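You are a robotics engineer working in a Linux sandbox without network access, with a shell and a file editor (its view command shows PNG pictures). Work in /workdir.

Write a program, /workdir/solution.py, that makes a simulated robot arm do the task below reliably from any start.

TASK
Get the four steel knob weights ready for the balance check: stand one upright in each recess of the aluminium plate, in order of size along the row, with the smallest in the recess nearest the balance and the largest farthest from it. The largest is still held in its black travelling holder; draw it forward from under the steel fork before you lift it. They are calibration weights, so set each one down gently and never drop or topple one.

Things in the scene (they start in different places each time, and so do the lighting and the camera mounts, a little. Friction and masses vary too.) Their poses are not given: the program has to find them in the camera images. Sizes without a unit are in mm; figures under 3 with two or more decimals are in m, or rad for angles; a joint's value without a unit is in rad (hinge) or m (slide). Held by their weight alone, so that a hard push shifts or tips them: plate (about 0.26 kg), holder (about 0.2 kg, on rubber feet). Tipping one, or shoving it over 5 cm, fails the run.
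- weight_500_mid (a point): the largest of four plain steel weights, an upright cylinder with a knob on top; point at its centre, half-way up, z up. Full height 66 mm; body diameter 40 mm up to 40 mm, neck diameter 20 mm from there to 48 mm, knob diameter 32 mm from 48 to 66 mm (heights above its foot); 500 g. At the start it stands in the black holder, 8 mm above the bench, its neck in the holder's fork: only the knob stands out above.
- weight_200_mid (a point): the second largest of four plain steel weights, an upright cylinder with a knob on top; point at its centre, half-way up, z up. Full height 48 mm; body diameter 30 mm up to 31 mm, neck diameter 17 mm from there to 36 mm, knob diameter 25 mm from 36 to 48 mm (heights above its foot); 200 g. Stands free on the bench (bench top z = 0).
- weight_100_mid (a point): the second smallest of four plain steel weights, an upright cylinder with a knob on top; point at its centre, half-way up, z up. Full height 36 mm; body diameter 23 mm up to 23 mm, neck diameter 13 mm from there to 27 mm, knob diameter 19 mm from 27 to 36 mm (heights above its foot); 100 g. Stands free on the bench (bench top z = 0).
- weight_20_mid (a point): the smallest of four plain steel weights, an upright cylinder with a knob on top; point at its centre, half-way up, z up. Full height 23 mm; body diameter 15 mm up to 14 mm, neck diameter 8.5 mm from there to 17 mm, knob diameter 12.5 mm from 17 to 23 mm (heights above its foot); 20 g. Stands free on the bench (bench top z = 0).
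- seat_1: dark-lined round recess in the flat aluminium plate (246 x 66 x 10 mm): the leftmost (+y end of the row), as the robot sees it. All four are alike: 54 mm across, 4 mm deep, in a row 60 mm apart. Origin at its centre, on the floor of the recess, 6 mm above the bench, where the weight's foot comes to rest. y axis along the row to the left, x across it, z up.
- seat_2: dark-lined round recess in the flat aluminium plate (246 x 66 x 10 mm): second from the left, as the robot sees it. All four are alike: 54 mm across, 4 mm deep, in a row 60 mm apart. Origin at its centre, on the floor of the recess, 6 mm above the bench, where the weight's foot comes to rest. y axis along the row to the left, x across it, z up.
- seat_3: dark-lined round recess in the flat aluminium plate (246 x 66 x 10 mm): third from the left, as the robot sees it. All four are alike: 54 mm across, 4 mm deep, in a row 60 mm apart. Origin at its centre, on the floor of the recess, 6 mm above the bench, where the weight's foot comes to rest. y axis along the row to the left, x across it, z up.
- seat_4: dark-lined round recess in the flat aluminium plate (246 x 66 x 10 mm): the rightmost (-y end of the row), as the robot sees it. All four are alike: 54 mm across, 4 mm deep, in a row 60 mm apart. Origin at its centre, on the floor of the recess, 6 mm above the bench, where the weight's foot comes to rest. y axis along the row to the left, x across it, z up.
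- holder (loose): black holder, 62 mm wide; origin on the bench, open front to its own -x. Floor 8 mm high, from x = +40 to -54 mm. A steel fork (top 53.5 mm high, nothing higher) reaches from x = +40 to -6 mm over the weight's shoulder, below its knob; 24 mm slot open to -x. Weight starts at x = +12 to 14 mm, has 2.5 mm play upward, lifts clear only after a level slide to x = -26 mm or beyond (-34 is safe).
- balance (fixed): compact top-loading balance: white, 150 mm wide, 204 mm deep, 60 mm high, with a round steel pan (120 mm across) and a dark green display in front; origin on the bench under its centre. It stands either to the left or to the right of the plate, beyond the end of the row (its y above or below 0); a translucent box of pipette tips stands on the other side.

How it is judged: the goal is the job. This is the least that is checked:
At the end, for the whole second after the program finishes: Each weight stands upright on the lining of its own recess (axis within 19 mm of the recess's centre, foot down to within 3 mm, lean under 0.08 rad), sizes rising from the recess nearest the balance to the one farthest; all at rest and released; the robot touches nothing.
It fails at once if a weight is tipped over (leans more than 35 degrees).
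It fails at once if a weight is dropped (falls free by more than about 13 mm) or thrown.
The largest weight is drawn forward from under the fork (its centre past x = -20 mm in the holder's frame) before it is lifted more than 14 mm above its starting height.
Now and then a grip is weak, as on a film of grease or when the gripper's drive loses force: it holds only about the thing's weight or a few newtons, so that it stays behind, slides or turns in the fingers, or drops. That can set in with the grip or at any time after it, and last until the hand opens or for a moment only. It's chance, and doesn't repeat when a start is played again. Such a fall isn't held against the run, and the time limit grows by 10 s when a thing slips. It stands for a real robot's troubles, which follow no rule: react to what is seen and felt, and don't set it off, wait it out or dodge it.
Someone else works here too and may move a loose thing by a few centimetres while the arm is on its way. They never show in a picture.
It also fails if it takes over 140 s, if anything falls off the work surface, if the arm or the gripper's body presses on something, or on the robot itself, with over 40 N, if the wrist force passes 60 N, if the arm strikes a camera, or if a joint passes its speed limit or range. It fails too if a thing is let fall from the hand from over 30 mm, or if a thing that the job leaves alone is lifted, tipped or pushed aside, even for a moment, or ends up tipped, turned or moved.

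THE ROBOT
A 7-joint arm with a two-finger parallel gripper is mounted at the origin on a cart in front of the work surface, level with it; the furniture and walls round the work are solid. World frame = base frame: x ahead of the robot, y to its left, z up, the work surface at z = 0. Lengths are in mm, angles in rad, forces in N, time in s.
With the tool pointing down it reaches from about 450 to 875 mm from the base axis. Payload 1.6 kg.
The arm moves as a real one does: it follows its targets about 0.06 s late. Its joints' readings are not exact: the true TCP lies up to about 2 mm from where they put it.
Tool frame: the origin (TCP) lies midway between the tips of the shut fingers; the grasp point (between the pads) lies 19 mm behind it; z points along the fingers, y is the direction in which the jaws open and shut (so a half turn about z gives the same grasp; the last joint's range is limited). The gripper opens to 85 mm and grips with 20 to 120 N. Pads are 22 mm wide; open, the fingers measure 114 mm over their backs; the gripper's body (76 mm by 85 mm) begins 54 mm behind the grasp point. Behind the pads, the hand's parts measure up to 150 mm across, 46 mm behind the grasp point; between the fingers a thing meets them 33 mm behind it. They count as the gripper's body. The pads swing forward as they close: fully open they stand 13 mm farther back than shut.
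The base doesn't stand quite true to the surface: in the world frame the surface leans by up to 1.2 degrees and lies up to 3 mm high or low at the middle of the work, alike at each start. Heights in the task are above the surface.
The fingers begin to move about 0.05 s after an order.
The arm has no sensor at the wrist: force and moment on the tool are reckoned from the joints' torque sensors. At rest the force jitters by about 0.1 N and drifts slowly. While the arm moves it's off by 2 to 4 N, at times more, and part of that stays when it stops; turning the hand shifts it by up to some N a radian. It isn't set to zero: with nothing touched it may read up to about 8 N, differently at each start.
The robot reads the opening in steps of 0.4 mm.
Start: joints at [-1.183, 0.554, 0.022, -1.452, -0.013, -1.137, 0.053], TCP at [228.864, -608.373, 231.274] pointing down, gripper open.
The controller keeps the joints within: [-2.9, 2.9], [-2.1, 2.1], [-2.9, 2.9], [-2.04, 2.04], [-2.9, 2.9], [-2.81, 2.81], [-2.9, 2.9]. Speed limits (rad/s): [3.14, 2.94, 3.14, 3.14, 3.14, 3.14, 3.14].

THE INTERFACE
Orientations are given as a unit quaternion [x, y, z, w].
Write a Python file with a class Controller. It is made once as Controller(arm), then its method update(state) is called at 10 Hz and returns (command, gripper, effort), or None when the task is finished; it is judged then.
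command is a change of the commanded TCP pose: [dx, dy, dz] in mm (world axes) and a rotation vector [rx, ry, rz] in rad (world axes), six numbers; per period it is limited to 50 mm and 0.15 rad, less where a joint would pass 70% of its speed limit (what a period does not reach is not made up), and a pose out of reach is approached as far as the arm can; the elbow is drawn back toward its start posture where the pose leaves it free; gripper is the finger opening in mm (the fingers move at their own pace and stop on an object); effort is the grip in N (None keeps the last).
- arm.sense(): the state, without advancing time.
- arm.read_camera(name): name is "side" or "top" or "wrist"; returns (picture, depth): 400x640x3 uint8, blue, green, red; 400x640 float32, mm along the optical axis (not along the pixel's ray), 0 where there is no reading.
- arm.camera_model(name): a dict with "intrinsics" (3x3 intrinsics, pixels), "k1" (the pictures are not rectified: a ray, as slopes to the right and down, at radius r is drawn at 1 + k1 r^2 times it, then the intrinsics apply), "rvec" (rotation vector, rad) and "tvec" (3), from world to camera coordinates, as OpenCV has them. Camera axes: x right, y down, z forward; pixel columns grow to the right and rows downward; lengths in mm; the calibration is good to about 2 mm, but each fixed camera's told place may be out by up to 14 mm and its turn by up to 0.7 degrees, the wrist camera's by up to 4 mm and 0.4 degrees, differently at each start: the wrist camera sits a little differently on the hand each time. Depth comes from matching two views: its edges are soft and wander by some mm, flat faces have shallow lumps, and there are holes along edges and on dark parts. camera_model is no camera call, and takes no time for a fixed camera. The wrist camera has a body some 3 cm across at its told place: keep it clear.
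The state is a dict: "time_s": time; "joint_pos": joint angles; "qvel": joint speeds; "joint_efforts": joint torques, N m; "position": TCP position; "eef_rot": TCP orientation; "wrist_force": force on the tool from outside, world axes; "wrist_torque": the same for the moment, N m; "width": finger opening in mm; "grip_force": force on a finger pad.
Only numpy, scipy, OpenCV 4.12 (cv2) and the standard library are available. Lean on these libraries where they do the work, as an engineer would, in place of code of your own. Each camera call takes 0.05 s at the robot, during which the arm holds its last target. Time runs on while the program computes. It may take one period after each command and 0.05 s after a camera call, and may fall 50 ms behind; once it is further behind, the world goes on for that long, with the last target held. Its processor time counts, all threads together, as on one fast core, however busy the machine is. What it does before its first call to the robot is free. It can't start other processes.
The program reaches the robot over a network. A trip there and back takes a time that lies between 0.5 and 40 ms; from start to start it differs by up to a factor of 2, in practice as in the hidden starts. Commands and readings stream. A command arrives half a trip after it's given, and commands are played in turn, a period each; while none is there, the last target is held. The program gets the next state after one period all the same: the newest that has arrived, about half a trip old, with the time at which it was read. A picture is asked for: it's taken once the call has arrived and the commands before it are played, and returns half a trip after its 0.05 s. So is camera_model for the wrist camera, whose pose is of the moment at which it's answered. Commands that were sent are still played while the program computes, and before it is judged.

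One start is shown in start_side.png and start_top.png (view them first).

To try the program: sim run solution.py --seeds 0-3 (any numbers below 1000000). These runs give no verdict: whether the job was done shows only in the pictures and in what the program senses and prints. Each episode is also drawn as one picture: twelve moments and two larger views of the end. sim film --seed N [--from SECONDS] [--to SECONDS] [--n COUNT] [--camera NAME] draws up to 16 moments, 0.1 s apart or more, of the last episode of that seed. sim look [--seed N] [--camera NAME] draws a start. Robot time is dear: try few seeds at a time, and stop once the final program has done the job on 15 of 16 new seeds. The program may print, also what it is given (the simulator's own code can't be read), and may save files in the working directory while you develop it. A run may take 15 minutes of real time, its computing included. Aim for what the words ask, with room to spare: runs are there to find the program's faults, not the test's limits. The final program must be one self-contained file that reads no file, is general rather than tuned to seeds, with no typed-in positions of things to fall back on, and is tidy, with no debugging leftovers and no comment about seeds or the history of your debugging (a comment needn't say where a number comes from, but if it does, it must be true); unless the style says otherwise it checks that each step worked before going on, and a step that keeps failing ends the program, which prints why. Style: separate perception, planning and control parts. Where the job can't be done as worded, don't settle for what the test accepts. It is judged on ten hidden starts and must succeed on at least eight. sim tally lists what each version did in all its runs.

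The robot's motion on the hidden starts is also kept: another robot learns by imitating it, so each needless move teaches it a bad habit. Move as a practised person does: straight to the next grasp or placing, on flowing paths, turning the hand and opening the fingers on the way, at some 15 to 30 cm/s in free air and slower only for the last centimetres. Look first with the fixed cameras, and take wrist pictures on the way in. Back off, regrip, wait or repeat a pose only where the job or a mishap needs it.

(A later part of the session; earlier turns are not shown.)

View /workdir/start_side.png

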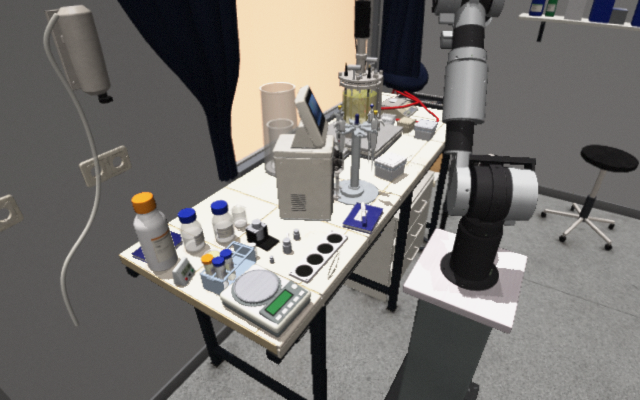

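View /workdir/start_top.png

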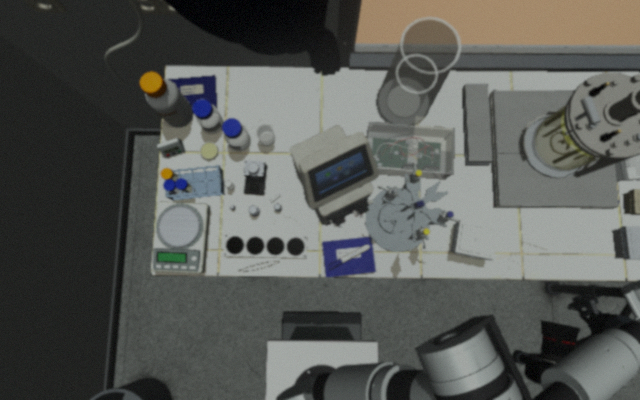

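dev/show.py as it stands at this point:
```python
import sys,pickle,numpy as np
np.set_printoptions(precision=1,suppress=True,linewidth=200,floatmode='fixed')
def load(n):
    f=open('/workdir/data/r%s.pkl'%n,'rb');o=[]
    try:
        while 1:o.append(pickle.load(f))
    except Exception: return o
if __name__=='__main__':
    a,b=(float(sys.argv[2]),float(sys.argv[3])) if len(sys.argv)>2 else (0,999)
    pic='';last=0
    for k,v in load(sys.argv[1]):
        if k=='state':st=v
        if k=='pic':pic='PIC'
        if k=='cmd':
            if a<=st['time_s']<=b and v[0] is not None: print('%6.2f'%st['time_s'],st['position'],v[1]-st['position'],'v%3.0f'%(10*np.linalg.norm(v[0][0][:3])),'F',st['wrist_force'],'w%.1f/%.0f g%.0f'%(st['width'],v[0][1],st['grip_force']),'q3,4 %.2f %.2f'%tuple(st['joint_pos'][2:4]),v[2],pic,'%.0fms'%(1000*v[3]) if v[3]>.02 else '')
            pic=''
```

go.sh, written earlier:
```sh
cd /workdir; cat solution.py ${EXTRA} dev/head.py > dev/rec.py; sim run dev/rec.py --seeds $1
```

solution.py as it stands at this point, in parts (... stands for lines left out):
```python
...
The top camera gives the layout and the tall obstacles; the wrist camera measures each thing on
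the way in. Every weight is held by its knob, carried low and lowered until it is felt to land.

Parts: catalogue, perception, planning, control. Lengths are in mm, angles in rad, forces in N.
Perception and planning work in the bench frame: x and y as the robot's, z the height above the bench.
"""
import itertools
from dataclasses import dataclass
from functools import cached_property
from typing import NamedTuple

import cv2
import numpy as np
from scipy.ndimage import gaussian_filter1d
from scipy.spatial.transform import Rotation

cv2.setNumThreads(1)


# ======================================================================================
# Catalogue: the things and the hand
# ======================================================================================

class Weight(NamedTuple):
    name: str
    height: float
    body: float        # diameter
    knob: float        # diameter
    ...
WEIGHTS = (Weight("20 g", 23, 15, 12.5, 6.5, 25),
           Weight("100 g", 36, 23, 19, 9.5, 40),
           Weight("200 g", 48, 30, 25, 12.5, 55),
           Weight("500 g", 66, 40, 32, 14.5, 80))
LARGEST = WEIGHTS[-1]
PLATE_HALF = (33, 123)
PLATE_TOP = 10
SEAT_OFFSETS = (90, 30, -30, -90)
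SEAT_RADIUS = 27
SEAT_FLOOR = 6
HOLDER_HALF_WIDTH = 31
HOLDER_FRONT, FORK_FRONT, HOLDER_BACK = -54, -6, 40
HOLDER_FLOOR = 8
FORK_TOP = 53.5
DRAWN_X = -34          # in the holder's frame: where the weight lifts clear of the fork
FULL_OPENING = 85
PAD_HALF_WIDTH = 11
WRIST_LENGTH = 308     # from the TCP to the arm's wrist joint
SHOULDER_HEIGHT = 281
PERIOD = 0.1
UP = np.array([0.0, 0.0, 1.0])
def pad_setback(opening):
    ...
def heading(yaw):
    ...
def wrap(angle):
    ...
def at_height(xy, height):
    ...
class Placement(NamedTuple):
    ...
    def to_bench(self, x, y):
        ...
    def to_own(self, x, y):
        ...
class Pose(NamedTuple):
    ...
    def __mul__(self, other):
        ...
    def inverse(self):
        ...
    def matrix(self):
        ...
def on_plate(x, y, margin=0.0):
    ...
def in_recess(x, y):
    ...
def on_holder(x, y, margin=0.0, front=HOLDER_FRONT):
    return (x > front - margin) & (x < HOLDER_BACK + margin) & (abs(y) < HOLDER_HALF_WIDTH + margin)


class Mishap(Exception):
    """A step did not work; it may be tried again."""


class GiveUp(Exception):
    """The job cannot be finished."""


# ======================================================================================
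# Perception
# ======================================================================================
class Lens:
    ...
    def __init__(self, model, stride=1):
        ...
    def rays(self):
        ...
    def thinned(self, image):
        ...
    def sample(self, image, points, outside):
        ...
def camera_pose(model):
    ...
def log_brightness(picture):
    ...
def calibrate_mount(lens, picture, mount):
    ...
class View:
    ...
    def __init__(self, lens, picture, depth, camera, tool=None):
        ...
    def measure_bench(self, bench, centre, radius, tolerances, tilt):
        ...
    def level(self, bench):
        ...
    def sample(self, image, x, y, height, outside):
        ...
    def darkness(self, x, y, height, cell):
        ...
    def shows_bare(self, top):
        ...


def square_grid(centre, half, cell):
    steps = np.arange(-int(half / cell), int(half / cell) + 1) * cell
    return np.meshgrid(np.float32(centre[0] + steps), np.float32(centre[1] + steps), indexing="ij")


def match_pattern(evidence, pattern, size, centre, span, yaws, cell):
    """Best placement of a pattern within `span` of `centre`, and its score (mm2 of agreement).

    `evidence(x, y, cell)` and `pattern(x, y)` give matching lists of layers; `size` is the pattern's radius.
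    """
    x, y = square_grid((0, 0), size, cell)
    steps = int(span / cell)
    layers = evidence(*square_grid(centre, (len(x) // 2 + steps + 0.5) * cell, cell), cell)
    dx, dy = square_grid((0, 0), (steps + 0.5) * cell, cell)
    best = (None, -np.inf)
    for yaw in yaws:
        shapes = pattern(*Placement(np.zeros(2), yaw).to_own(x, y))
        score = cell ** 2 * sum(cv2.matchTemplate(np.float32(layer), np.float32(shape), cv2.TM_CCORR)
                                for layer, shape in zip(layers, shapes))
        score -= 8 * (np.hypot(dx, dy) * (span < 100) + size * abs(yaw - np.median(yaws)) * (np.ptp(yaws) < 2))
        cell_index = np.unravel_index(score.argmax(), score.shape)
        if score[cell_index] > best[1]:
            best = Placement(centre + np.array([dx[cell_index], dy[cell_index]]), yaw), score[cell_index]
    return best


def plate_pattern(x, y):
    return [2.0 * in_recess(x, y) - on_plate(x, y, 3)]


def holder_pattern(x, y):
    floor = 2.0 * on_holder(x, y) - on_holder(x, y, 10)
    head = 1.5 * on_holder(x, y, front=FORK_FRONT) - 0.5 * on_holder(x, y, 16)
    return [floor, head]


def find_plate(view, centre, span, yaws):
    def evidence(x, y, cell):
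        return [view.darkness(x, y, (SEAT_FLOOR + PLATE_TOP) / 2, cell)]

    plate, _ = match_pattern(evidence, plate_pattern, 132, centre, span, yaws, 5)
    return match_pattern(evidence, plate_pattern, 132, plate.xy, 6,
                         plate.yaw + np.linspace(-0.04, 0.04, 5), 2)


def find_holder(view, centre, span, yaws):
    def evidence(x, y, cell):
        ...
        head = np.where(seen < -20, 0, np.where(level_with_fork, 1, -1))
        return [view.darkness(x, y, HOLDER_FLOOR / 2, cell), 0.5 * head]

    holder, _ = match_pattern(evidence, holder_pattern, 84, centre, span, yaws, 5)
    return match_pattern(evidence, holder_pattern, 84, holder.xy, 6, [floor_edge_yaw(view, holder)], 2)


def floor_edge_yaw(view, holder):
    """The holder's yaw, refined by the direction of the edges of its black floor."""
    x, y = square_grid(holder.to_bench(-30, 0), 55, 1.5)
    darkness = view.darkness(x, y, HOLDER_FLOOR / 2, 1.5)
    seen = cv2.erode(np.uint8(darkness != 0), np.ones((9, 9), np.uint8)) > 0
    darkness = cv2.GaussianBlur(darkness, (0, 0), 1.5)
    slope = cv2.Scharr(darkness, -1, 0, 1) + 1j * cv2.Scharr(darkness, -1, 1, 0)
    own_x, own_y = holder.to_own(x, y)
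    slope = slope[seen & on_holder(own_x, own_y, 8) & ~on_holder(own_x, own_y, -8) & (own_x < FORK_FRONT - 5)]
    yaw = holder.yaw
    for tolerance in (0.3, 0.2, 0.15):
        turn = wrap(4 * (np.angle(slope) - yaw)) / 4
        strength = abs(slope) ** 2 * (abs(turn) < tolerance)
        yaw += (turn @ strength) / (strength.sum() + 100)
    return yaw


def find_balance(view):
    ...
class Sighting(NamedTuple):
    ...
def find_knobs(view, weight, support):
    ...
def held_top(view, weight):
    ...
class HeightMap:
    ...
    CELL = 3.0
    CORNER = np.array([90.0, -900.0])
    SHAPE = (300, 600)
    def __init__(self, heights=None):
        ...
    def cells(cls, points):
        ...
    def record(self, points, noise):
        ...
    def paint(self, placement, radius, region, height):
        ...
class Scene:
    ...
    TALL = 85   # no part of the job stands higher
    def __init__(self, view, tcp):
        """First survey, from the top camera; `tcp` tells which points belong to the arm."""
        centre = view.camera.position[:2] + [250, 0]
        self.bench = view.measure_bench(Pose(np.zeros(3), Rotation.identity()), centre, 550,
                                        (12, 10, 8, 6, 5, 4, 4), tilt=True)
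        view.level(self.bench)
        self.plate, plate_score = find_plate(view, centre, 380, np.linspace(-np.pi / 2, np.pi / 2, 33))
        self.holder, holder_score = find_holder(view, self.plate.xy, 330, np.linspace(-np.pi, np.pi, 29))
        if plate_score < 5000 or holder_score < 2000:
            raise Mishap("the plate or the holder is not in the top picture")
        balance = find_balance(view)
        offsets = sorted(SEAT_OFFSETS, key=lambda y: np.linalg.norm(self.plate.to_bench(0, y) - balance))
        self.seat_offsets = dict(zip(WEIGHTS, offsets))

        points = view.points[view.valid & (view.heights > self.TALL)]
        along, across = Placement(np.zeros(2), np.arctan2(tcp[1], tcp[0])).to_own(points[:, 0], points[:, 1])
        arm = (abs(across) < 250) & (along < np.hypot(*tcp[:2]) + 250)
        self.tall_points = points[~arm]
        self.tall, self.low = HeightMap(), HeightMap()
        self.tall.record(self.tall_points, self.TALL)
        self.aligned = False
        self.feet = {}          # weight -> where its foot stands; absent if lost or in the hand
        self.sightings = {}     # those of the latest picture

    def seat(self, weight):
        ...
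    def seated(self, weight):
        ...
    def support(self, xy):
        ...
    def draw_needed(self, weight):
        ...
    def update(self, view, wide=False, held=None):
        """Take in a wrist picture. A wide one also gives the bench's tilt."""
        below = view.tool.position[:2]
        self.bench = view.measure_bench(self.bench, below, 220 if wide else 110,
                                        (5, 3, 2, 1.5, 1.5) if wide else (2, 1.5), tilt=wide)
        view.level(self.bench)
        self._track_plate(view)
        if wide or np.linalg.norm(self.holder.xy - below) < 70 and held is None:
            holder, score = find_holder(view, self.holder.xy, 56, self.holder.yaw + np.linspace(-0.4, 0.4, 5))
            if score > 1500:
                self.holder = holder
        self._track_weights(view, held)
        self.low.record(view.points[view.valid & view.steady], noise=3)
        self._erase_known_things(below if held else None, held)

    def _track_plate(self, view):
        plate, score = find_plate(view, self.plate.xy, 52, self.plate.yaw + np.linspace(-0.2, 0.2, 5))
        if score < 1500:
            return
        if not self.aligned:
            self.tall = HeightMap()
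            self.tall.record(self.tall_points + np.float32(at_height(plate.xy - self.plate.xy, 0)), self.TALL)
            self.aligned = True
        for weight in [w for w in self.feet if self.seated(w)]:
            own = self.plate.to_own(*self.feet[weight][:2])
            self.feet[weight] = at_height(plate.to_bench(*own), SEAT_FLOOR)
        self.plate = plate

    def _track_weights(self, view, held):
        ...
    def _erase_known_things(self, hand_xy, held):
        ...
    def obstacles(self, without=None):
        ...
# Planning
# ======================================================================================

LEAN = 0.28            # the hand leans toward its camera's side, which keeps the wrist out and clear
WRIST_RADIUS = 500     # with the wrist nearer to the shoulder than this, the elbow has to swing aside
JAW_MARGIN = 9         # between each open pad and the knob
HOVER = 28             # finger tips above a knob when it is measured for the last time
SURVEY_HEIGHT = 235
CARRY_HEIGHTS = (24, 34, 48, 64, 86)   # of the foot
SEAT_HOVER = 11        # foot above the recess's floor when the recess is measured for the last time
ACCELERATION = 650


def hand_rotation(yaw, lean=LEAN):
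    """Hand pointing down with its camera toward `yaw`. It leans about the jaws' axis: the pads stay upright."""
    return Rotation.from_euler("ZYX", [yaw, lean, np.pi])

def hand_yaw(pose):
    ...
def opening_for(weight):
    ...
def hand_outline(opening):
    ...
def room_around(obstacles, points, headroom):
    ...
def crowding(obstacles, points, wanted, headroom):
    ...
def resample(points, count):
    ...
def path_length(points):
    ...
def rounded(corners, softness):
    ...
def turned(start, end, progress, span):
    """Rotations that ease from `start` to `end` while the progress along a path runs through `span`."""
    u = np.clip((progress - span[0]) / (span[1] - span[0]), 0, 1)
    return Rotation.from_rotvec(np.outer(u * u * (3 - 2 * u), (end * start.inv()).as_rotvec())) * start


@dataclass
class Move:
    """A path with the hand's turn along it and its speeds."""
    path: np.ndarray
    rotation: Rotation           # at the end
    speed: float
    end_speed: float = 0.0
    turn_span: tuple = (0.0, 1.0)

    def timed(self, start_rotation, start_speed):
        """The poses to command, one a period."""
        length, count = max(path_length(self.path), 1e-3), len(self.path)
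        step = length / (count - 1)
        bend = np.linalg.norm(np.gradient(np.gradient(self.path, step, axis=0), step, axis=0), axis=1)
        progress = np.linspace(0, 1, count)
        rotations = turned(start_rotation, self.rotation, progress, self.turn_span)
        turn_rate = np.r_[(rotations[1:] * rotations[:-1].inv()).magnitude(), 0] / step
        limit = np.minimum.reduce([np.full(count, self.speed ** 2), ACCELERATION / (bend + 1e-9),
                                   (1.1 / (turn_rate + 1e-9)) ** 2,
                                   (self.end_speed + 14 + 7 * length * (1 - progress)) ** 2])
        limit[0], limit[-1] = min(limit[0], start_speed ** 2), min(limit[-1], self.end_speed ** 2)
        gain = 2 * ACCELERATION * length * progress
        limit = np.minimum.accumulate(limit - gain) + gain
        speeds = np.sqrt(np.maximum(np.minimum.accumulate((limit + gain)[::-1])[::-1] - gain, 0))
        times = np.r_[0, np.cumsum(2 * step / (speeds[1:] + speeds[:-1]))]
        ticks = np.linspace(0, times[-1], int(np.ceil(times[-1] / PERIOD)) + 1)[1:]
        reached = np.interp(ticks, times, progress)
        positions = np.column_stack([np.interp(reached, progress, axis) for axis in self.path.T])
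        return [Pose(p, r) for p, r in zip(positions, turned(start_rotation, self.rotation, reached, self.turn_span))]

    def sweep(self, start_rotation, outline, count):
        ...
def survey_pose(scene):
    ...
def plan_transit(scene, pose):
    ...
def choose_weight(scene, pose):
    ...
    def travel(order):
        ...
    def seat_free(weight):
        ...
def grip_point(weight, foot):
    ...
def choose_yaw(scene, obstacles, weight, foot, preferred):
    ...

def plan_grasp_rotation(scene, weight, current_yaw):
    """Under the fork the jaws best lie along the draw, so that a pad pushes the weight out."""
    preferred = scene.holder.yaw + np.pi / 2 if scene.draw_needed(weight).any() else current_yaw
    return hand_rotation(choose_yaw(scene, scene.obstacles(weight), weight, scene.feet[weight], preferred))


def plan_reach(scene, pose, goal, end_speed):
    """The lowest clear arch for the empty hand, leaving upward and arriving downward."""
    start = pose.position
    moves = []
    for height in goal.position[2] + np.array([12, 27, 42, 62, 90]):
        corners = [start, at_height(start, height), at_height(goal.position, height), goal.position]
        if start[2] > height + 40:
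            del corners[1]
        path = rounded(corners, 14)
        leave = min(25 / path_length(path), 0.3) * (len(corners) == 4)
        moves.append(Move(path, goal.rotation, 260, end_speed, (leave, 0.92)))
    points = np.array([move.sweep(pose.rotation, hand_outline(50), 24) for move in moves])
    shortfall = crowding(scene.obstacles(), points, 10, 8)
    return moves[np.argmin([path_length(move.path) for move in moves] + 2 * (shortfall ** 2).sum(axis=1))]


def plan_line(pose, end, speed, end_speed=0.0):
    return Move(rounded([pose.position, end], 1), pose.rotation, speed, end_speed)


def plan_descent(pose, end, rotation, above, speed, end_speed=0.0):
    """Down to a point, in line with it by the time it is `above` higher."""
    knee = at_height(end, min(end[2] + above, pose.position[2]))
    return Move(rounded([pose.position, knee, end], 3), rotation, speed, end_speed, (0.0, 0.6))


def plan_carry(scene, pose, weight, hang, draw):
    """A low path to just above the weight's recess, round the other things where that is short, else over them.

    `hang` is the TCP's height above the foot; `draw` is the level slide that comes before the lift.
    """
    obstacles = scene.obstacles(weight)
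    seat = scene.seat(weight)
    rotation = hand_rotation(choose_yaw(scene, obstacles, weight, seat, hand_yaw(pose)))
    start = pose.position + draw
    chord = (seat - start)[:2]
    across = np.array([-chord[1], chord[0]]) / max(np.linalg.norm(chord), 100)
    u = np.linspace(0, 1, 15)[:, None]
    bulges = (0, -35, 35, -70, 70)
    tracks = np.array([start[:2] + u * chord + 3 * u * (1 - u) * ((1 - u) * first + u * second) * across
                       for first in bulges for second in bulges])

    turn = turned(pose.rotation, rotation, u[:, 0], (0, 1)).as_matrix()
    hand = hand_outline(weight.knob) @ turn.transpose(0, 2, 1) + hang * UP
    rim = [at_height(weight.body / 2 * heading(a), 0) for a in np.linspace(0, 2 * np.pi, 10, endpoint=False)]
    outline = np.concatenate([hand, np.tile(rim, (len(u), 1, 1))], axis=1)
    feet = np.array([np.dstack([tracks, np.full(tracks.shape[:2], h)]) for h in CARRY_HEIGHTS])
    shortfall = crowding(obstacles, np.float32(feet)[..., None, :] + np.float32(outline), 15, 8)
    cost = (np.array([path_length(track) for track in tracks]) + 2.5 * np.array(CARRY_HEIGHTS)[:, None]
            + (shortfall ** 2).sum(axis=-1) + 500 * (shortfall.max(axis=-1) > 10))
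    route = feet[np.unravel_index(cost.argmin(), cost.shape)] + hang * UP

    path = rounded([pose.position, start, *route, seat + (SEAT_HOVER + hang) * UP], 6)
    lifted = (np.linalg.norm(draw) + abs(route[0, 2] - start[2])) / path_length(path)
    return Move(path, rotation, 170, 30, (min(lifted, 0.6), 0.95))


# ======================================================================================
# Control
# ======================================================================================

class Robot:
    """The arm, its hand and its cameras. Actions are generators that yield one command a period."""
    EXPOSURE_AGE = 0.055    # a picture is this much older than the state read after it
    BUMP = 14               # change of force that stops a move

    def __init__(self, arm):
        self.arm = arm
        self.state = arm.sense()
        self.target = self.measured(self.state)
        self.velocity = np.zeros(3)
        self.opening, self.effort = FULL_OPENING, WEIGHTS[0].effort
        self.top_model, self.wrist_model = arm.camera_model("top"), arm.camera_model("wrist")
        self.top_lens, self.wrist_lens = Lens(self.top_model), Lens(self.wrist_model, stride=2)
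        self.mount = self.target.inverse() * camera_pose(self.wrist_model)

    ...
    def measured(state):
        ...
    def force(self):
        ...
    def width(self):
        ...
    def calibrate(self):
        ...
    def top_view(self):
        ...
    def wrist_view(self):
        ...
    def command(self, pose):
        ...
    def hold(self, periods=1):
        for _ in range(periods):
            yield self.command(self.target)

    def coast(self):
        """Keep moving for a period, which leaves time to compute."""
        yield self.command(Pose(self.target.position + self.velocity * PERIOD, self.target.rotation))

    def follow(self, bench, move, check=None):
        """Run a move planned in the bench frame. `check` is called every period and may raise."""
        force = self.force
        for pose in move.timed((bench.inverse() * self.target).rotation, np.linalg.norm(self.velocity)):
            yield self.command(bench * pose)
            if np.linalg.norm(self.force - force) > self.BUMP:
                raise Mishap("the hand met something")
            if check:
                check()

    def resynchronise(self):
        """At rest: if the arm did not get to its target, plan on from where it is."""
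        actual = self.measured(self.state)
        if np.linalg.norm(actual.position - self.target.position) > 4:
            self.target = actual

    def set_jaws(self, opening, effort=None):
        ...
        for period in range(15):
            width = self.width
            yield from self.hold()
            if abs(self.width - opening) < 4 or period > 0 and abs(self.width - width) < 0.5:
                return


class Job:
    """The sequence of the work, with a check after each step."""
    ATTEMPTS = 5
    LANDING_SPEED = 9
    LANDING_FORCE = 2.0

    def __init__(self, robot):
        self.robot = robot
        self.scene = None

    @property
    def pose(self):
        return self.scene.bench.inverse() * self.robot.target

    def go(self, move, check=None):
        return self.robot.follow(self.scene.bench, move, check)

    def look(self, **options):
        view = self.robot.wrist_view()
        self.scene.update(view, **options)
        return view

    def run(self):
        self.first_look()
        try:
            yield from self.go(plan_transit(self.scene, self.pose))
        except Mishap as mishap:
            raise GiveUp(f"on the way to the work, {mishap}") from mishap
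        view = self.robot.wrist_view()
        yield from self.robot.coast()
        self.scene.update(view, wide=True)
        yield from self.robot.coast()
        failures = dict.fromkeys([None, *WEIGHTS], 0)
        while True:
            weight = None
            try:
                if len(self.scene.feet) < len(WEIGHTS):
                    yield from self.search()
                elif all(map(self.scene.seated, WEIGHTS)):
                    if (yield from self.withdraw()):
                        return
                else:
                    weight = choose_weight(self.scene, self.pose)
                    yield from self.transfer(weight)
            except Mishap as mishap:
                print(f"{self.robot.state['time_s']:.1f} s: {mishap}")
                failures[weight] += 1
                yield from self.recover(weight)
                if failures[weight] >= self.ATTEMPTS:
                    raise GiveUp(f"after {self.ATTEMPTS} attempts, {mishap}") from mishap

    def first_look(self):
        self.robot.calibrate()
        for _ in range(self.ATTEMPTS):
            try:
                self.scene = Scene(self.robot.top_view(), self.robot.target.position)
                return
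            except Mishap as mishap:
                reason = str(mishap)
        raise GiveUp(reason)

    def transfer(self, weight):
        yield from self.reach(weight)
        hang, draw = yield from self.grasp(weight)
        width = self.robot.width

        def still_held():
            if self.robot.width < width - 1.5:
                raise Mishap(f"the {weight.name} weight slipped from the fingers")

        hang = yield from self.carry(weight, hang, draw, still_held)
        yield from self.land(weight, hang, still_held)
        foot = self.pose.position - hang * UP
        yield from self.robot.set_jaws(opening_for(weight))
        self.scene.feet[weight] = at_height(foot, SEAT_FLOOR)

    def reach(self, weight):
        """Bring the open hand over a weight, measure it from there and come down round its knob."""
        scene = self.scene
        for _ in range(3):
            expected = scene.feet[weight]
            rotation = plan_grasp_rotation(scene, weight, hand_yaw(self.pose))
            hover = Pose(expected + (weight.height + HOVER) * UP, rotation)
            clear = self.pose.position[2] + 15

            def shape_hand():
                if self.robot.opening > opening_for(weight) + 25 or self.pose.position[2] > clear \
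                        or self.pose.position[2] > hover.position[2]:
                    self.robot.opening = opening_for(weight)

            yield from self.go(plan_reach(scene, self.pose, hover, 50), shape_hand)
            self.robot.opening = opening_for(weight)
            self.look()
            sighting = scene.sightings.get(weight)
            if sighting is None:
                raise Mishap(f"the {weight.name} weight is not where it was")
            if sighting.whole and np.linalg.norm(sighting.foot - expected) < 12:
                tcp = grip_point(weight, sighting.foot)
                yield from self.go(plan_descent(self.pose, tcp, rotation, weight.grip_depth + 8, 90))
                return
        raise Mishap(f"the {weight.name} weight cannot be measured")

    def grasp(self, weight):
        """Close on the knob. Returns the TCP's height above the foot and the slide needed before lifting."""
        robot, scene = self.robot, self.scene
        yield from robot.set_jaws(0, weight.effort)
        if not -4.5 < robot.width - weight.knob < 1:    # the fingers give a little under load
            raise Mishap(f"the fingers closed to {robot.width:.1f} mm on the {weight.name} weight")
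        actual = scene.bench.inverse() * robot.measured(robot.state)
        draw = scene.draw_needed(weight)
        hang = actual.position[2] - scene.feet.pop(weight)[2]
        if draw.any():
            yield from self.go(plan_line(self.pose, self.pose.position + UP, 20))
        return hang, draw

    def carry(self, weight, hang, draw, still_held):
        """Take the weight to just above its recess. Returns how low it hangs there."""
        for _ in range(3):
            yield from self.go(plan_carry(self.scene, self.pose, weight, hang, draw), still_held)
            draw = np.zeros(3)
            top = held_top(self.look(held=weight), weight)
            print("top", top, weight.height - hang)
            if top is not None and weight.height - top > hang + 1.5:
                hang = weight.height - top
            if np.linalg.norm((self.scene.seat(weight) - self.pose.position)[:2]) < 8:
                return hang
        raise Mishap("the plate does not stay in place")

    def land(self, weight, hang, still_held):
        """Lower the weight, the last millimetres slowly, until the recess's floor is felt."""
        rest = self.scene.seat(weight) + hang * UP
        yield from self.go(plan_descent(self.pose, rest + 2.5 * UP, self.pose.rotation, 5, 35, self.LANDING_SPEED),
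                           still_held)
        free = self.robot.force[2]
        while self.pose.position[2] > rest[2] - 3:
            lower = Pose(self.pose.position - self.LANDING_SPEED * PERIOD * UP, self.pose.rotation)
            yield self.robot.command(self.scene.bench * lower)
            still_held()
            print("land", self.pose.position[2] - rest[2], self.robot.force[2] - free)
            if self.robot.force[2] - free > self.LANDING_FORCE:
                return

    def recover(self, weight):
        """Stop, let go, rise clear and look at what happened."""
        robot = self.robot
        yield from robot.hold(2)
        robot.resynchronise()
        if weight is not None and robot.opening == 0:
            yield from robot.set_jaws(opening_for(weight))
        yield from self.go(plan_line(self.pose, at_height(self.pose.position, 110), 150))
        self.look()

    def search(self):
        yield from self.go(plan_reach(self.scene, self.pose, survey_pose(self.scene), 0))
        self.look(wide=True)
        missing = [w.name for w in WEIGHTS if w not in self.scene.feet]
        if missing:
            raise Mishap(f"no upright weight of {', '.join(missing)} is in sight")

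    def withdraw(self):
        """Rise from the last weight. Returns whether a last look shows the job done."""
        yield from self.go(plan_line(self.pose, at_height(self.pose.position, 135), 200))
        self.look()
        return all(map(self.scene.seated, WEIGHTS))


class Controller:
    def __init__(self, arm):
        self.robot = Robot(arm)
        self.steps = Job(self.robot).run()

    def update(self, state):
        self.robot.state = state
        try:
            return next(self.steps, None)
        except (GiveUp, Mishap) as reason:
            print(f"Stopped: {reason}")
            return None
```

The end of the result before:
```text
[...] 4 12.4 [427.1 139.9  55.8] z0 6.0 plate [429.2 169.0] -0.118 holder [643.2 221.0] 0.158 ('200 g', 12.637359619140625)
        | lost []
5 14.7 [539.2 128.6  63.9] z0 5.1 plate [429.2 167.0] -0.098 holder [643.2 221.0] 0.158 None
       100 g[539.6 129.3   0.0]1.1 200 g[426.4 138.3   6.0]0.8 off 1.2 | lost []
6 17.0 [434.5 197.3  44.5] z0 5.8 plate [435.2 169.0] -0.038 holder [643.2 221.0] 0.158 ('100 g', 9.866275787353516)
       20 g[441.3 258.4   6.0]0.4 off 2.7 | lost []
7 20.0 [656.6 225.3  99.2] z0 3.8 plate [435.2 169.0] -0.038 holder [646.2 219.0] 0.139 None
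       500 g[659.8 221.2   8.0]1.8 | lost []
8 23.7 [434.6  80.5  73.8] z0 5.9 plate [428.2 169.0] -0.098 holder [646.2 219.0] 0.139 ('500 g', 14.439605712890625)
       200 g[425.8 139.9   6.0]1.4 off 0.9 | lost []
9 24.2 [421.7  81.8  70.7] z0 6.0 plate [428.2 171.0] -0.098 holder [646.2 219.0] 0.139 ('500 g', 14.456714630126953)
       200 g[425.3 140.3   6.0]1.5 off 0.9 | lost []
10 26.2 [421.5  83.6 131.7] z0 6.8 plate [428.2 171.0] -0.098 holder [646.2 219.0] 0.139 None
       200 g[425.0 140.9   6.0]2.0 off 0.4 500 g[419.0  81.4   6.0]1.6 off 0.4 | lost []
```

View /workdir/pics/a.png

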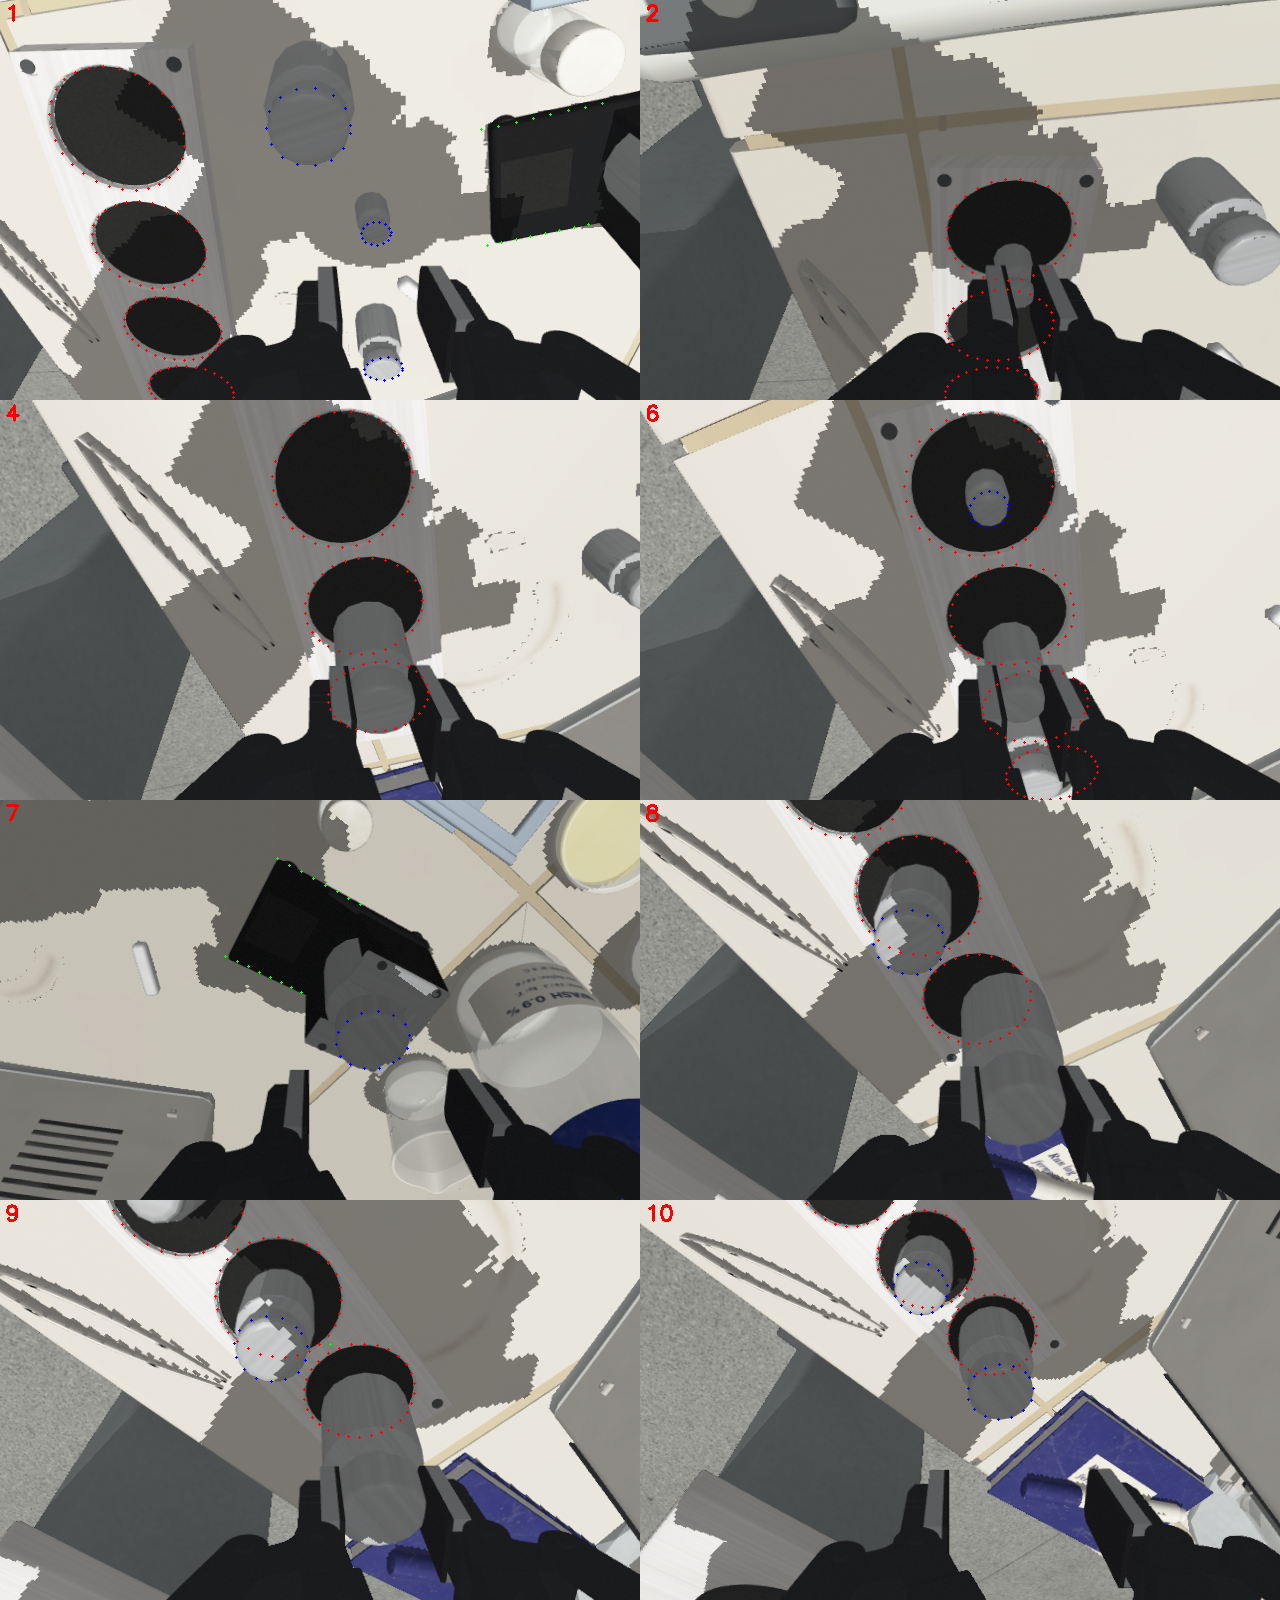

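```bash
cd /workdir; python3 - <<'E'
s=open('solution.py').read()
def rep(a,b):
    global s
    assert s.count(a)==1,(s.count(a),a)
    s=s.replace(a,b)
def between(a,b,new):
    global s
    i=s.index(a);j=s.index(b,i);s=s[:i]+new+s[j:]
between("def match_pattern","def plate_pattern",'''def match_pattern(evidence, pattern, size, guess, span, turns, cell, trust=0.0):
    """Best placement of a pattern within `span` and `turns` of a guess, and its score (mm2 of agreement).

    `evidence(x, y, cell)` and `pattern(x, y)` give matching lists of layers; `size` is the pattern's radius.
    Each mm away from the guess costs `trust`.
    """
    x, y = square_grid((0, 0), size, cell)
    steps = int(span / cell)
    layers = evidence(*square_grid(guess.xy, (len(x) // 2 + steps + 0.5) * cell, cell), cell)
    dx, dy = square_grid((0, 0), (steps + 0.5) * cell, cell)
    best = (guess, -np.inf)
    for turn in turns:
        shapes = pattern(*Placement(np.zeros(2), guess.yaw + turn).to_own(x, y))
        score = cell ** 2 * sum(cv2.matchTemplate(np.float32(layer), np.float32(shape), cv2.TM_CCORR)
                                for layer, shape in zip(layers, shapes))
        score -= trust * (np.hypot(dx, dy) + 2 * size * abs(turn))
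        peak = np.unravel_index(score.argmax(), score.shape)
        if score[peak] > best[1]:
            best = Placement(guess.xy + np.array([dx[peak], dy[peak]]), guess.yaw + turn), score[peak]
    return best


''')
between("def find_plate","def floor_edge_yaw",'''def find_plate(view, guess, span, turns, trust=0.0):
    """The plate's placement, its score, and by how much that beats the guess's."""
    def evidence(x, y, cell):
        return [view.darkness(x, y, (SEAT_FLOOR + PLATE_TOP) / 2, cell)]

    plate, _ = match_pattern(evidence, plate_pattern, 132, guess, span, turns, 5, trust)
    plate, score = match_pattern(evidence, plate_pattern, 132, plate, 6, np.linspace(-0.04, 0.04, 5), 2, trust)
    return plate, score, score - match_pattern(evidence, plate_pattern, 132, guess, 0, [0], 2)[1]


def find_holder(view, guess, span, turns, trust=0.0):
    def evidence(x, y, cell):
        seen = view.sample(view.heights, x, y, FORK_TOP, -99)
        level_with_fork = (seen > FORK_TOP - 12) & (seen < HOLDER_FLOOR + LARGEST.height + 10)
        head = np.where(seen < -20, 0, np.where(level_with_fork, 1, -1))
        return [view.darkness(x, y, HOLDER_FLOOR / 2, cell), 0.5 * head]

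    holder, _ = match_pattern(evidence, holder_pattern, 84, guess, span, turns, 5, trust)
    return match_pattern(evidence, holder_pattern, 84, Placement(holder.xy, floor_edge_yaw(view, holder)), 6, [0], 2)


''')
rep("self.plate, plate_score = find_plate(view, centre, 380, np.linspace(-np.pi / 2, np.pi / 2, 33))","self.plate, plate_score, _ = find_plate(view, Placement(centre, 0), 380, np.linspace(-1.5, 1.5, 31))")
rep("find_holder(view, self.plate.xy, 330,","find_holder(view, self.plate, 330,")
rep("find_holder(view, self.holder.xy, 56, self.holder.yaw + np.linspace(-0.4, 0.4, 5))","find_holder(view, self.holder, 60, np.linspace(-0.4, 0.4, 5), trust=4)")
rep("self._track_plate(view)\n","self._track_plate(view, wide)\n")
rep('''    def _track_plate(self, view):
        plate, score = find_plate(view, self.plate.xy, 52, self.plate.yaw + np.linspace(-0.2, 0.2, 5))
        if score < 1500:
            return
''','''    def _track_plate(self, view, wide):
        """A close picture shows only part of the plate: it overrules what is known only if clearly better."""
        plate, score, gain = find_plate(view, self.plate, 55, np.linspace(-0.2, 0.2, 5), trust=8)
        if score < 1200 or not wide and gain < 150 + 0.12 * score:
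            return
''')
# planning
rep("CARRY_HEIGHTS = (24, 34, 48, 64, 86)   # of the foot\n","")
rep("ACCELERATION = 650","DRAW_SPEED = 75\nACCELERATION = 600")
rep("    turn_span: tuple = (0.0, 1.0)\n","    turn_span: tuple = (0.0, 1.0)\n    draw_length: float = 0.0     # this much of the start is taken at DRAW_SPEED\n")
rep("[np.full(count, self.speed ** 2), ACCELERATION / (bend + 1e-9),","[np.where(length * progress < self.draw_length, DRAW_SPEED, self.speed) ** 2,\n                                   ACCELERATION / (bend + 1e-9),")
between("def plan_reach","def plan_line",'''def plan_reach(scene, pose, velocity, goal, end_speed):
    """The lowest clear arch for the empty hand. It arrives downward, and leaves upward unless it is high."""
    start = pose.position
    moves = []
    for height in goal.position[2] + np.array([16, 30, 45, 65, 90]):
        high = start[2] > height + 10
        lead = start + 0.15 * velocity if high else at_height(start, max(height, start[2]))
        path = rounded([start, lead, at_height(goal.position, height), goal.position], 19)
        leave = 0 if high else min(22 / path_length(path), 0.3)
        moves.append(Move(path, goal.rotation, 260, end_speed, (leave, 0.92)))
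    points = np.array([move.sweep(pose.rotation, hand_outline(40), 24) for move in moves])
    shortfall = crowding(scene.obstacles(), points, 12, 8)
    return moves[np.argmin([path_length(move.path) for move in moves] + 2 * (shortfall ** 2).sum(axis=1))]


''')
between("    feet = np.array([np.dstack","# ======================================================================================\n# Control",'''    # High enough for a sliding weight to leave the pads before its foot can catch on anything.
    lowest = max(PLATE_TOP + max(weight.grip_depth + 2, 11), scene.support(start[:2]) + weight.grip_depth + 10)
    heights = lowest + np.array([0, 12, 26, 42, 62])
    feet = np.array([np.dstack([tracks, np.full(tracks.shape[:2], h)]) for h in heights])
    shortfall = crowding(obstacles, np.float32(feet)[..., None, :] + np.float32(outline), 15, 8)
    over_clutter = room_around(scene.low, feet[0] * (1, 1, 0), 0) < weight.body / 2
    cost = (np.array([path_length(track) for track in tracks]) + 2.5 * heights[:, None] + 8 * over_clutter.sum(axis=-1)
            + (shortfall ** 2).sum(axis=-1) + 500 * (shortfall.max(axis=-1) > 10))
    route = feet[np.unravel_index(cost.argmin(), cost.shape)] + hang * UP

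    path = rounded([pose.position, start, *route, seat + (SEAT_HOVER + hang) * UP], 6)
    lifted = (np.linalg.norm(draw) + abs(route[0, 2] - start[2])) / path_length(path)
    return Move(path, rotation, 170, 30, (min(lifted, 0.6), 0.95), np.linalg.norm(draw))


''')
# control
rep("    BUMP = 14               # change of force that stops a move\n","")
rep("        self.velocity = np.zeros(3)\n","        self.velocity = np.zeros(3)\n        self.free_force = self.force    # the recent reading with nothing touched\n")
between("    def follow(","    def resynchronise",'''    def follow(self, bench, move, watch=None, bump=12):
        """Run a move planned in the bench frame. `watch` is called every period: it may raise, or end the move."""
        for pose in move.timed((bench.inverse() * self.target).rotation, np.linalg.norm(self.velocity)):
            yield self.command(bench * pose)
            if watch and watch():
                return
            change = self.force - self.free_force
            if np.linalg.norm(change) > bump:
                raise Bump("the hand met something")
            self.free_force = self.free_force + 0.35 * np.clip(change, -3, 3)

''')
rep('''class GiveUp(Exception):''','''class Bump(Mishap):
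    """A move was stopped by an unexpected force."""


class GiveUp(Exception):''')
between("class Job:","class Controller:",'''class Job:
    """The sequence of the work, with a check after each step."""
    ATTEMPTS = 5
    CREEP_SPEED = 3.0
    LANDING_FORCE = 2.0
    FORK_LIFT = 1.3     # half the play under the fork

    def __init__(self, robot):
        self.robot = robot
        self.scene = None
        self.grip_width = None    # the opening on the weight in the hand

    @property
    def pose(self):
        return self.scene.bench.inverse() * self.robot.target

    def go(self, move, watch=None):
        return self.robot.follow(self.scene.bench, move, watch, bump=12 if self.grip_width is None else 20)

    def look(self, **options):
        view = self.robot.wrist_view()
        self.scene.update(view, **options)
        return view

    def run(self):
        self.first_look()
        yield from self.go(plan_transit(self.scene, self.pose))
        view = self.robot.wrist_view()
        yield from self.robot.coast()
        self.scene.update(view, wide=True)
        yield from self.robot.coast()
        failures = dict.fromkeys([None, *WEIGHTS], 0)
        while True:
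            weight = None
            try:
                if len(self.scene.feet) < len(WEIGHTS):
                    yield from self.search(failures[None])
                elif all(map(self.scene.seated, WEIGHTS)):
                    if (yield from self.withdraw()):
                        return
                else:
                    weight = choose_weight(self.scene, self.pose)
                    yield from self.transfer(weight)
            except Mishap as mishap:
                print(f"{self.robot.state['time_s']:.1f} s: {mishap}")
                failures[weight] += 1
                yield from self.recover(weight)
                if failures[weight] >= self.ATTEMPTS:
                    raise GiveUp(f"after {self.ATTEMPTS} attempts, {mishap}") from mishap

    def first_look(self):
        self.robot.calibrate()
        for _ in range(self.ATTEMPTS):
            try:
                self.scene = Scene(self.robot.top_view(), self.robot.target.position)
                return
            except Mishap as mishap:
                reason = str(mishap)
        raise GiveUp(reason)

    def transfer(self, weight):
        yield from self.reach(weight)
        hang, draw = yield from self.grasp(weight)
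        hang = yield from self.carry(weight, hang, draw)
        rest = self.scene.seat(weight) + hang * UP
        yield from self.set_down(weight, rest)
        self.scene.feet[weight] = at_height(rest, SEAT_FLOOR)

    def reach(self, weight):
        """Bring the open hand over a weight, measure it from there and come down round its knob."""
        robot, scene = self.robot, self.scene
        for _ in range(3):
            expected = scene.feet[weight]
            rotation = plan_grasp_rotation(scene, weight, hand_yaw(self.pose))
            hover = Pose(expected + (weight.height + HOVER) * UP, rotation)
            clear = min(self.pose.position[2] + 25, hover.position[2])

            def shape_hand():
                if self.pose.position[2] > clear:
                    robot.opening = opening_for(weight)

            yield from self.go(plan_reach(scene, self.pose, robot.velocity, hover, 50), shape_hand)
            self.look()
            sighting = scene.sightings.get(weight)
            if sighting is None:
                raise Mishap(f"the {weight.name} weight is not where it was")
            if sighting.whole and np.linalg.norm(sighting.foot - expected) < 12:
                tcp = grip_point(weight, sighting.foot)
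                yield from self.go(plan_descent(self.pose, tcp, weight.grip_depth + 8, 90))
                return
            print(f"{robot.state['time_s']:.1f} s: the {weight.name} weight has been moved")
        raise Mishap(f"the {weight.name} weight cannot be measured")

    def grasp(self, weight):
        """Close on the knob. Returns the TCP's height above the foot and the slide needed before lifting."""
        robot, scene = self.robot, self.scene
        yield from robot.set_jaws(0, weight.effort)
        if not -4.5 < robot.width - weight.knob < 1:    # the fingers give a little under load
            raise Mishap(f"the fingers closed to {robot.width:.1f} mm on the {weight.name} weight")
        self.grip_width = robot.width
        height = (scene.bench.inverse() * robot.measured(robot.state)).position[2]
        draw = scene.draw_needed(weight)
        hang = height - scene.feet.pop(weight)[2]
        if draw.any():
            yield from self.go(plan_line(self.pose, at_height(self.pose.position, height + self.FORK_LIFT), 20))
        return hang, draw

    def check_grip(self):
        if self.robot.width < self.grip_width - 1.5:
            raise Mishap("a weight slipped in the fingers")

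    def carry(self, weight, hang, draw):
        """Take the weight to just above its recess. Returns how low it hangs there."""
        for _ in range(3):
            yield from self.go(plan_carry(self.scene, self.pose, weight, hang, draw), self.check_grip)
            draw = np.zeros(3)
            top = held_top(self.look(held=weight), weight)
            if top is not None and weight.height - top > hang + 1.5:
                hang = weight.height - top
            if np.linalg.norm((self.scene.seat(weight) - self.pose.position)[:2]) < 8:
                return hang
            print(f"{self.robot.state['time_s']:.1f} s: the plate has been moved")
        raise Mishap("the plate does not stay in place")

    def set_down(self, weight, rest):
        """Lower the TCP toward `rest`, creeping at the end, and let go once the weight is felt to stand."""
        robot = self.robot

        def landed(force):
            self.check_grip()
            return robot.force[2] - robot.free_force[2] > force

        move = plan_descent(self.pose, rest + 0.6 * UP, 5, 35, self.CREEP_SPEED)
        yield from self.go(move, lambda: landed(2 * self.LANDING_FORCE))
        while not landed(self.LANDING_FORCE) and self.pose.position[2] > rest[2] - 3:
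            lower = Pose(self.pose.position - self.CREEP_SPEED * PERIOD * UP, self.pose.rotation)
            yield robot.command(self.scene.bench * lower)
        self.grip_width = None
        yield from robot.set_jaws(opening_for(weight))

    def recover(self, weight):
        """Stop, set down what is still in the hand, rise clear and look at what happened."""
        robot = self.robot
        yield from robot.hold(2)
        robot.resynchronise()
        if self.grip_width is not None and robot.width > weight.knob / 2:
            self.grip_width = robot.width
            foot = at_height(self.pose.position, self.scene.support(self.pose.position[:2]))
            with suppress(Mishap):
                yield from self.set_down(weight, grip_point(weight, foot))
        self.grip_width = None
        if robot.opening == 0:
            yield from robot.set_jaws(opening_for(weight))
        robot.free_force = robot.force
        if self.pose.position[2] < LOOK_HEIGHT:
            yield from self.go(plan_line(self.pose, at_height(self.pose.position, LOOK_HEIGHT), 180))
        self.look()

    def search(self, attempt):
        """Look for lost weights from the survey pose, from a little aside on later attempts."""
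        goal = survey_pose(self.scene)
        aside = at_height(35 * heading(2.0 * attempt) * (attempt > 0), 0)
        self.robot.opening = FULL_OPENING if self.pose.position[2] > Scene.TALL else self.robot.opening
        yield from self.go(plan_reach(self.scene, self.pose, self.robot.velocity,
                                      Pose(goal.position + aside, goal.rotation), 0))
        self.look(wide=True)
        missing = [w.name for w in WEIGHTS if w not in self.scene.feet]
        if missing:
            raise Mishap(f"no upright weight of {', '.join(missing)} is in sight")

    def withdraw(self):
        """Rise from the last weight. Returns whether a last look shows the job done."""
        if self.pose.position[2] < LOOK_HEIGHT:
            yield from self.go(plan_line(self.pose, at_height(self.pose.position, LOOK_HEIGHT), 200))
        self.look()
        return all(map(self.scene.seated, WEIGHTS))


''')
rep("SURVEY_HEIGHT = 235","LOOK_HEIGHT = 115      # of the TCP, for a look at what is below the hand\nSURVEY_HEIGHT = 235")
rep("def plan_descent(pose, end, rotation, above,","def plan_descent(pose, end, above,")
rep("rounded([pose.position, knee, end], 3), rotation, speed, end_speed, (0.0, 0.6))","rounded([pose.position, knee, end], 3), pose.rotation, speed, end_speed)")
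rep("from dataclasses","from contextlib import suppress\nfrom dataclasses")
open('solution.py','w').write(s)
E
cat > dev/summ.py <<'E'
# per-run summary: landing forces, grip forces, draw forces
from show import *
for n in sys.argv[1:]:
    T=[];
    for k,v in load(n):
        if k=='state':st=v
        if k=='cmd' and v[0] is not None:T.append((st,v))
    out=[];creep=0
    for i in range(1,len(T)-2):
        a,b=T[i-1][1][2],T[i][1][2]
        if b.endswith('set_down'):creep+=1
        if 'set_down/set_jaws' in b and 'set_down/set_jaws' not in a:
            out.append('land %.1fN creep%d'%(max(T[j][0]['wrist_force'][2] for j in (i,i+1))-np.median([T[j][0]['wrist_force'][2] for j in range(i-creep-5,i-creep)]),creep));creep=0
        if 'carry' in b and 'carry' not in a:
            j=i
            while j<len(T) and 'carry' in T[j][1][2]:j+=1
            g=[T[k][0]['grip_force'] for k in range(i,j)]
            out.append('| w%.1f g%.0f-%.0f %.1fs'%(T[i][0]['width'],min(g),max(g),(j-i)/10))
            if T[i][0]['width']>26: out.append('draw %s'%np.array([T[k][0]['wrist_force']-T[i-6][0]['wrist_force'] for k in range(i+1,i+6)])[:,[0,2]].T.round(0).astype(int).tolist())
    print(n,' '.join(out),'q3 %.2f'%min(t[0]['joint_pos'][2] for t in T))
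E
bash dev/go.sh 1-6 | tee dev/last.txt; cd dev; python3 summ.py $(grep -o 'r[0-9]*\.pkl' last.txt | tr -dc '0-9\n')
```

```text
seed 1: ran (40.15 s, 0.08 s of it while the program computed)
  peaks (forces smoothed over 0.04 s; joint_speed as a share of its limit): {'wrist_N': 9.09, 'joint_speed': 0.62}
  printed:
    /workdir/data/r1833.pkl
    24.0 s: the plate has been moved
    30.7 s: a weight slipped in the fingers
    33.7 s: no upright weight of 500 g is in sight
    34.8 s: no upright weight of 500 g is in sight
    36.0 s: no upright weight of 500 g is in sight
    37.3 s: no upright weight of 500 g is in sight
    38.5 s: no upright weight of 500 g is in sight
    Stopped: after 5 attempts, no upright weight of 500 g is in sight
seed 2: ran (27.95 s, 0.09 s of it while the program computed)
  peaks (forces smoothed over 0.04 s; joint_speed as a share of its limit): {'wrist_N': 8.54, 'joint_speed': 0.23}; upsets: ['weight_20 was moved 19 mm at 4.5 s']
  printed:
    /workdir/data/r1834.pkl
seed 3: ran (26.55 s)
  peaks (forces smoothed over 0.04 s; joint_speed as a share of its limit): {'wrist_N': 9.71, 'joint_speed': 0.27}; upsets: ['weight_20 was moved 25 mm at 3.6 s']
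  printed:
    /workdir/data/r1836.pkl
seed 4: ran (27.8 s, 0.07 s of it while the program computed)
  peaks (forces smoothed over 0.04 s; joint_speed as a share of its limit): {'wrist_N': 7.56, 'joint_speed': 0.27}
  printed:
    /workdir/data/r1839.pkl
seed 5: stopped at 72.03 s: the program stopped with an error, or used up its computing time (72.03 s)
  peaks (forces smoothed over 0.04 s; joint_speed as a share of its limit): {'wrist_N': 12.84, 'joint_speed': 0.52}
  printed:
    Traceback (most recent call last):
      File "/workdir/dev/rec.py", line 1084, in update
        c=s.c.update(st)
      File "/workdir/dev/rec.py", line 1065, in update
        return next(self.steps, None)
      File "/workdir/dev/rec.py", line 921, in run
        yield from self.transfer(weight)
      File "/workdir/dev/rec.py", line 942, in transfer
        hang = yield from self.carry(weight, hang, draw)
               ^^^^^^^^^^^^^^^^^^^^^^^^^^^^^^^^^^^^^^^^^
      File "/workdir/dev/rec.py", line 995, in carry
        top = held_top(self.look(held=weight), weight)
                       ~~~~~~~~~^^^^^^^^^^^^^
      File "/workdir/dev/rec.py", line 899, in look
        view = self.robot.wrist_view()
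      File "/workdir/dev/rec.py", line 831, in wrist_view
        picture, depth = self.arm.read_camera("wrist")
                         ~~~~~~~~~~~~~~~~~~~~^^^^^^^^^
      File "/workdir/dev/rec.py", line 1077, in read_camera
        def read_camera(s,n): return s._r('pic',s.a.read_camera(n))
                                     ~~~~^^^^^^^^^^^^^^^^^^^^^^^^^^
      File "/workdir/dev/rec.py", line 1074, in _r
        def _r(s,k,v): _p.dump((k,v),s.f); s.f.flush(); return v
                       ~~~~~~~^^^^^^^^^^^
    OSError: [Errno 27] File too large
    /workdir/data/r1868.pkl
    10.8 s: a weight slipped in the fingers
    19.5 s: a weight slipped in the fingers
    30.2 s: the plate has been moved
    48.6 s: no upright weight of 500 g is in sight
    51.1 s: the 500 g weight is not where it was
    63.8 s: the 200 g weight has been moved
seed 6: ran (27.37 s, 0.07 s of it while the program computed)
  peaks (forces smoothed over 0.04 s; joint_speed as a share of its limit): {'wrist_N': 11.14, 'joint_speed': 0.29}
  printed:
    /workdir/data/r1878.pkl
seed 1 drawn, picture: /workdir/pics/film_17_1.png
seed 2 drawn, picture: /workdir/pics/film_17_2.png
seed 3 drawn, picture: /workdir/pics/film_17_3.png
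seed 4 drawn, picture: /workdir/pics/film_17_4.png
seed 5 drawn, picture: /workdir/pics/film_17_5.png
seed 6 drawn, picture: /workdir/pics/film_17_6.png
6 run
1833 | w22.4 g54-54 1.2s land 6.1N creep4 | w10.3 g24-24 1.6s land 8.6N creep1 | w16.4 g39-39 1.3s land 6.8N creep1 | w28.8 g79-79 3.5s draw [[0, 2, 0, 0, 1], [-5, -6, -6, -7, -5]] land 3.6N creep13 | w22.4 g3-54 0.4s q3 -0.81
1834 | w22.4 g54-54 1.5s land 12.4N creep1 | w10.3 g24-24 1.6s land 7.0N creep1 | w16.7 g39-39 1.3s land 7.9N creep5 | w28.8 g79-79 2.8s draw [[1, 2, 0, 0, 1], [-3, -3, -5, -5, -5]] land 5.8N creep5 q3 -0.25
1836 | w10.3 g24-25 1.2s land 6.6N creep1 | w16.4 g39-39 1.4s land 2.7N creep3 | w22.4 g53-54 1.3s land 3.6N creep2 | w28.8 g79-79 2.6s draw [[0, 1, 1, 1, 0], [-4, -5, -7, -7, -6]] land 4.6N creep5 q3 -0.28
1839 | w22.4 g54-54 1.3s land 9.5N creep1 | w10.3 g24-24 1.4s land 9.7N creep1 | w16.7 g39-39 1.3s land 5.8N creep4 | w28.8 g79-80 2.6s draw [[1, 3, 1, 1, 2], [-5, -1, -5, -5, -5]] land 6.5N creep6 q3 -0.21
1868 | w10.3 g24-25 1.2s land 4.6N creep1 | w22.4 g2-54 0.4s | w22.4 g32-54 1.5s land 2.6N creep4 | w16.4 g3-40 0.3s | w16.7 g39-39 1.3s land 9.4N creep1 | w28.8 g79-79 3.5s draw [[0, 0, 0, -1, -1], [-4, -4, -4, -5, -5]] land 4.5N creep13 | w22.4 g54-54 1.0s land 3.6N creep4 | w16.4 g39-39 0.5s land 7.1N creep2 | w22.4 g54-54 1.0s land 4.6N creep4 | w22.4 g53-54 1.0s land 2.0N creep5 | w16.4 g39-39 0.5s land 8.2N creep2 | w22.4 g53-54 0.6s land 1.7N creep4 | w16.7 g39-39 0.5s q3 -0.60
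1878 | w10.0 g24-25 1.2s land 13.1N creep1 | w16.4 g39-39 1.3s land 8.1N creep5 | w22.4 g54-54 1.2s land 6.6N creep5 | w28.8 g79-79 2.7s draw [[1, 1, -1, 1, 1], [-5, -6, -6, -5, -6]] land 5.0N creep4 q3 -0.26
```

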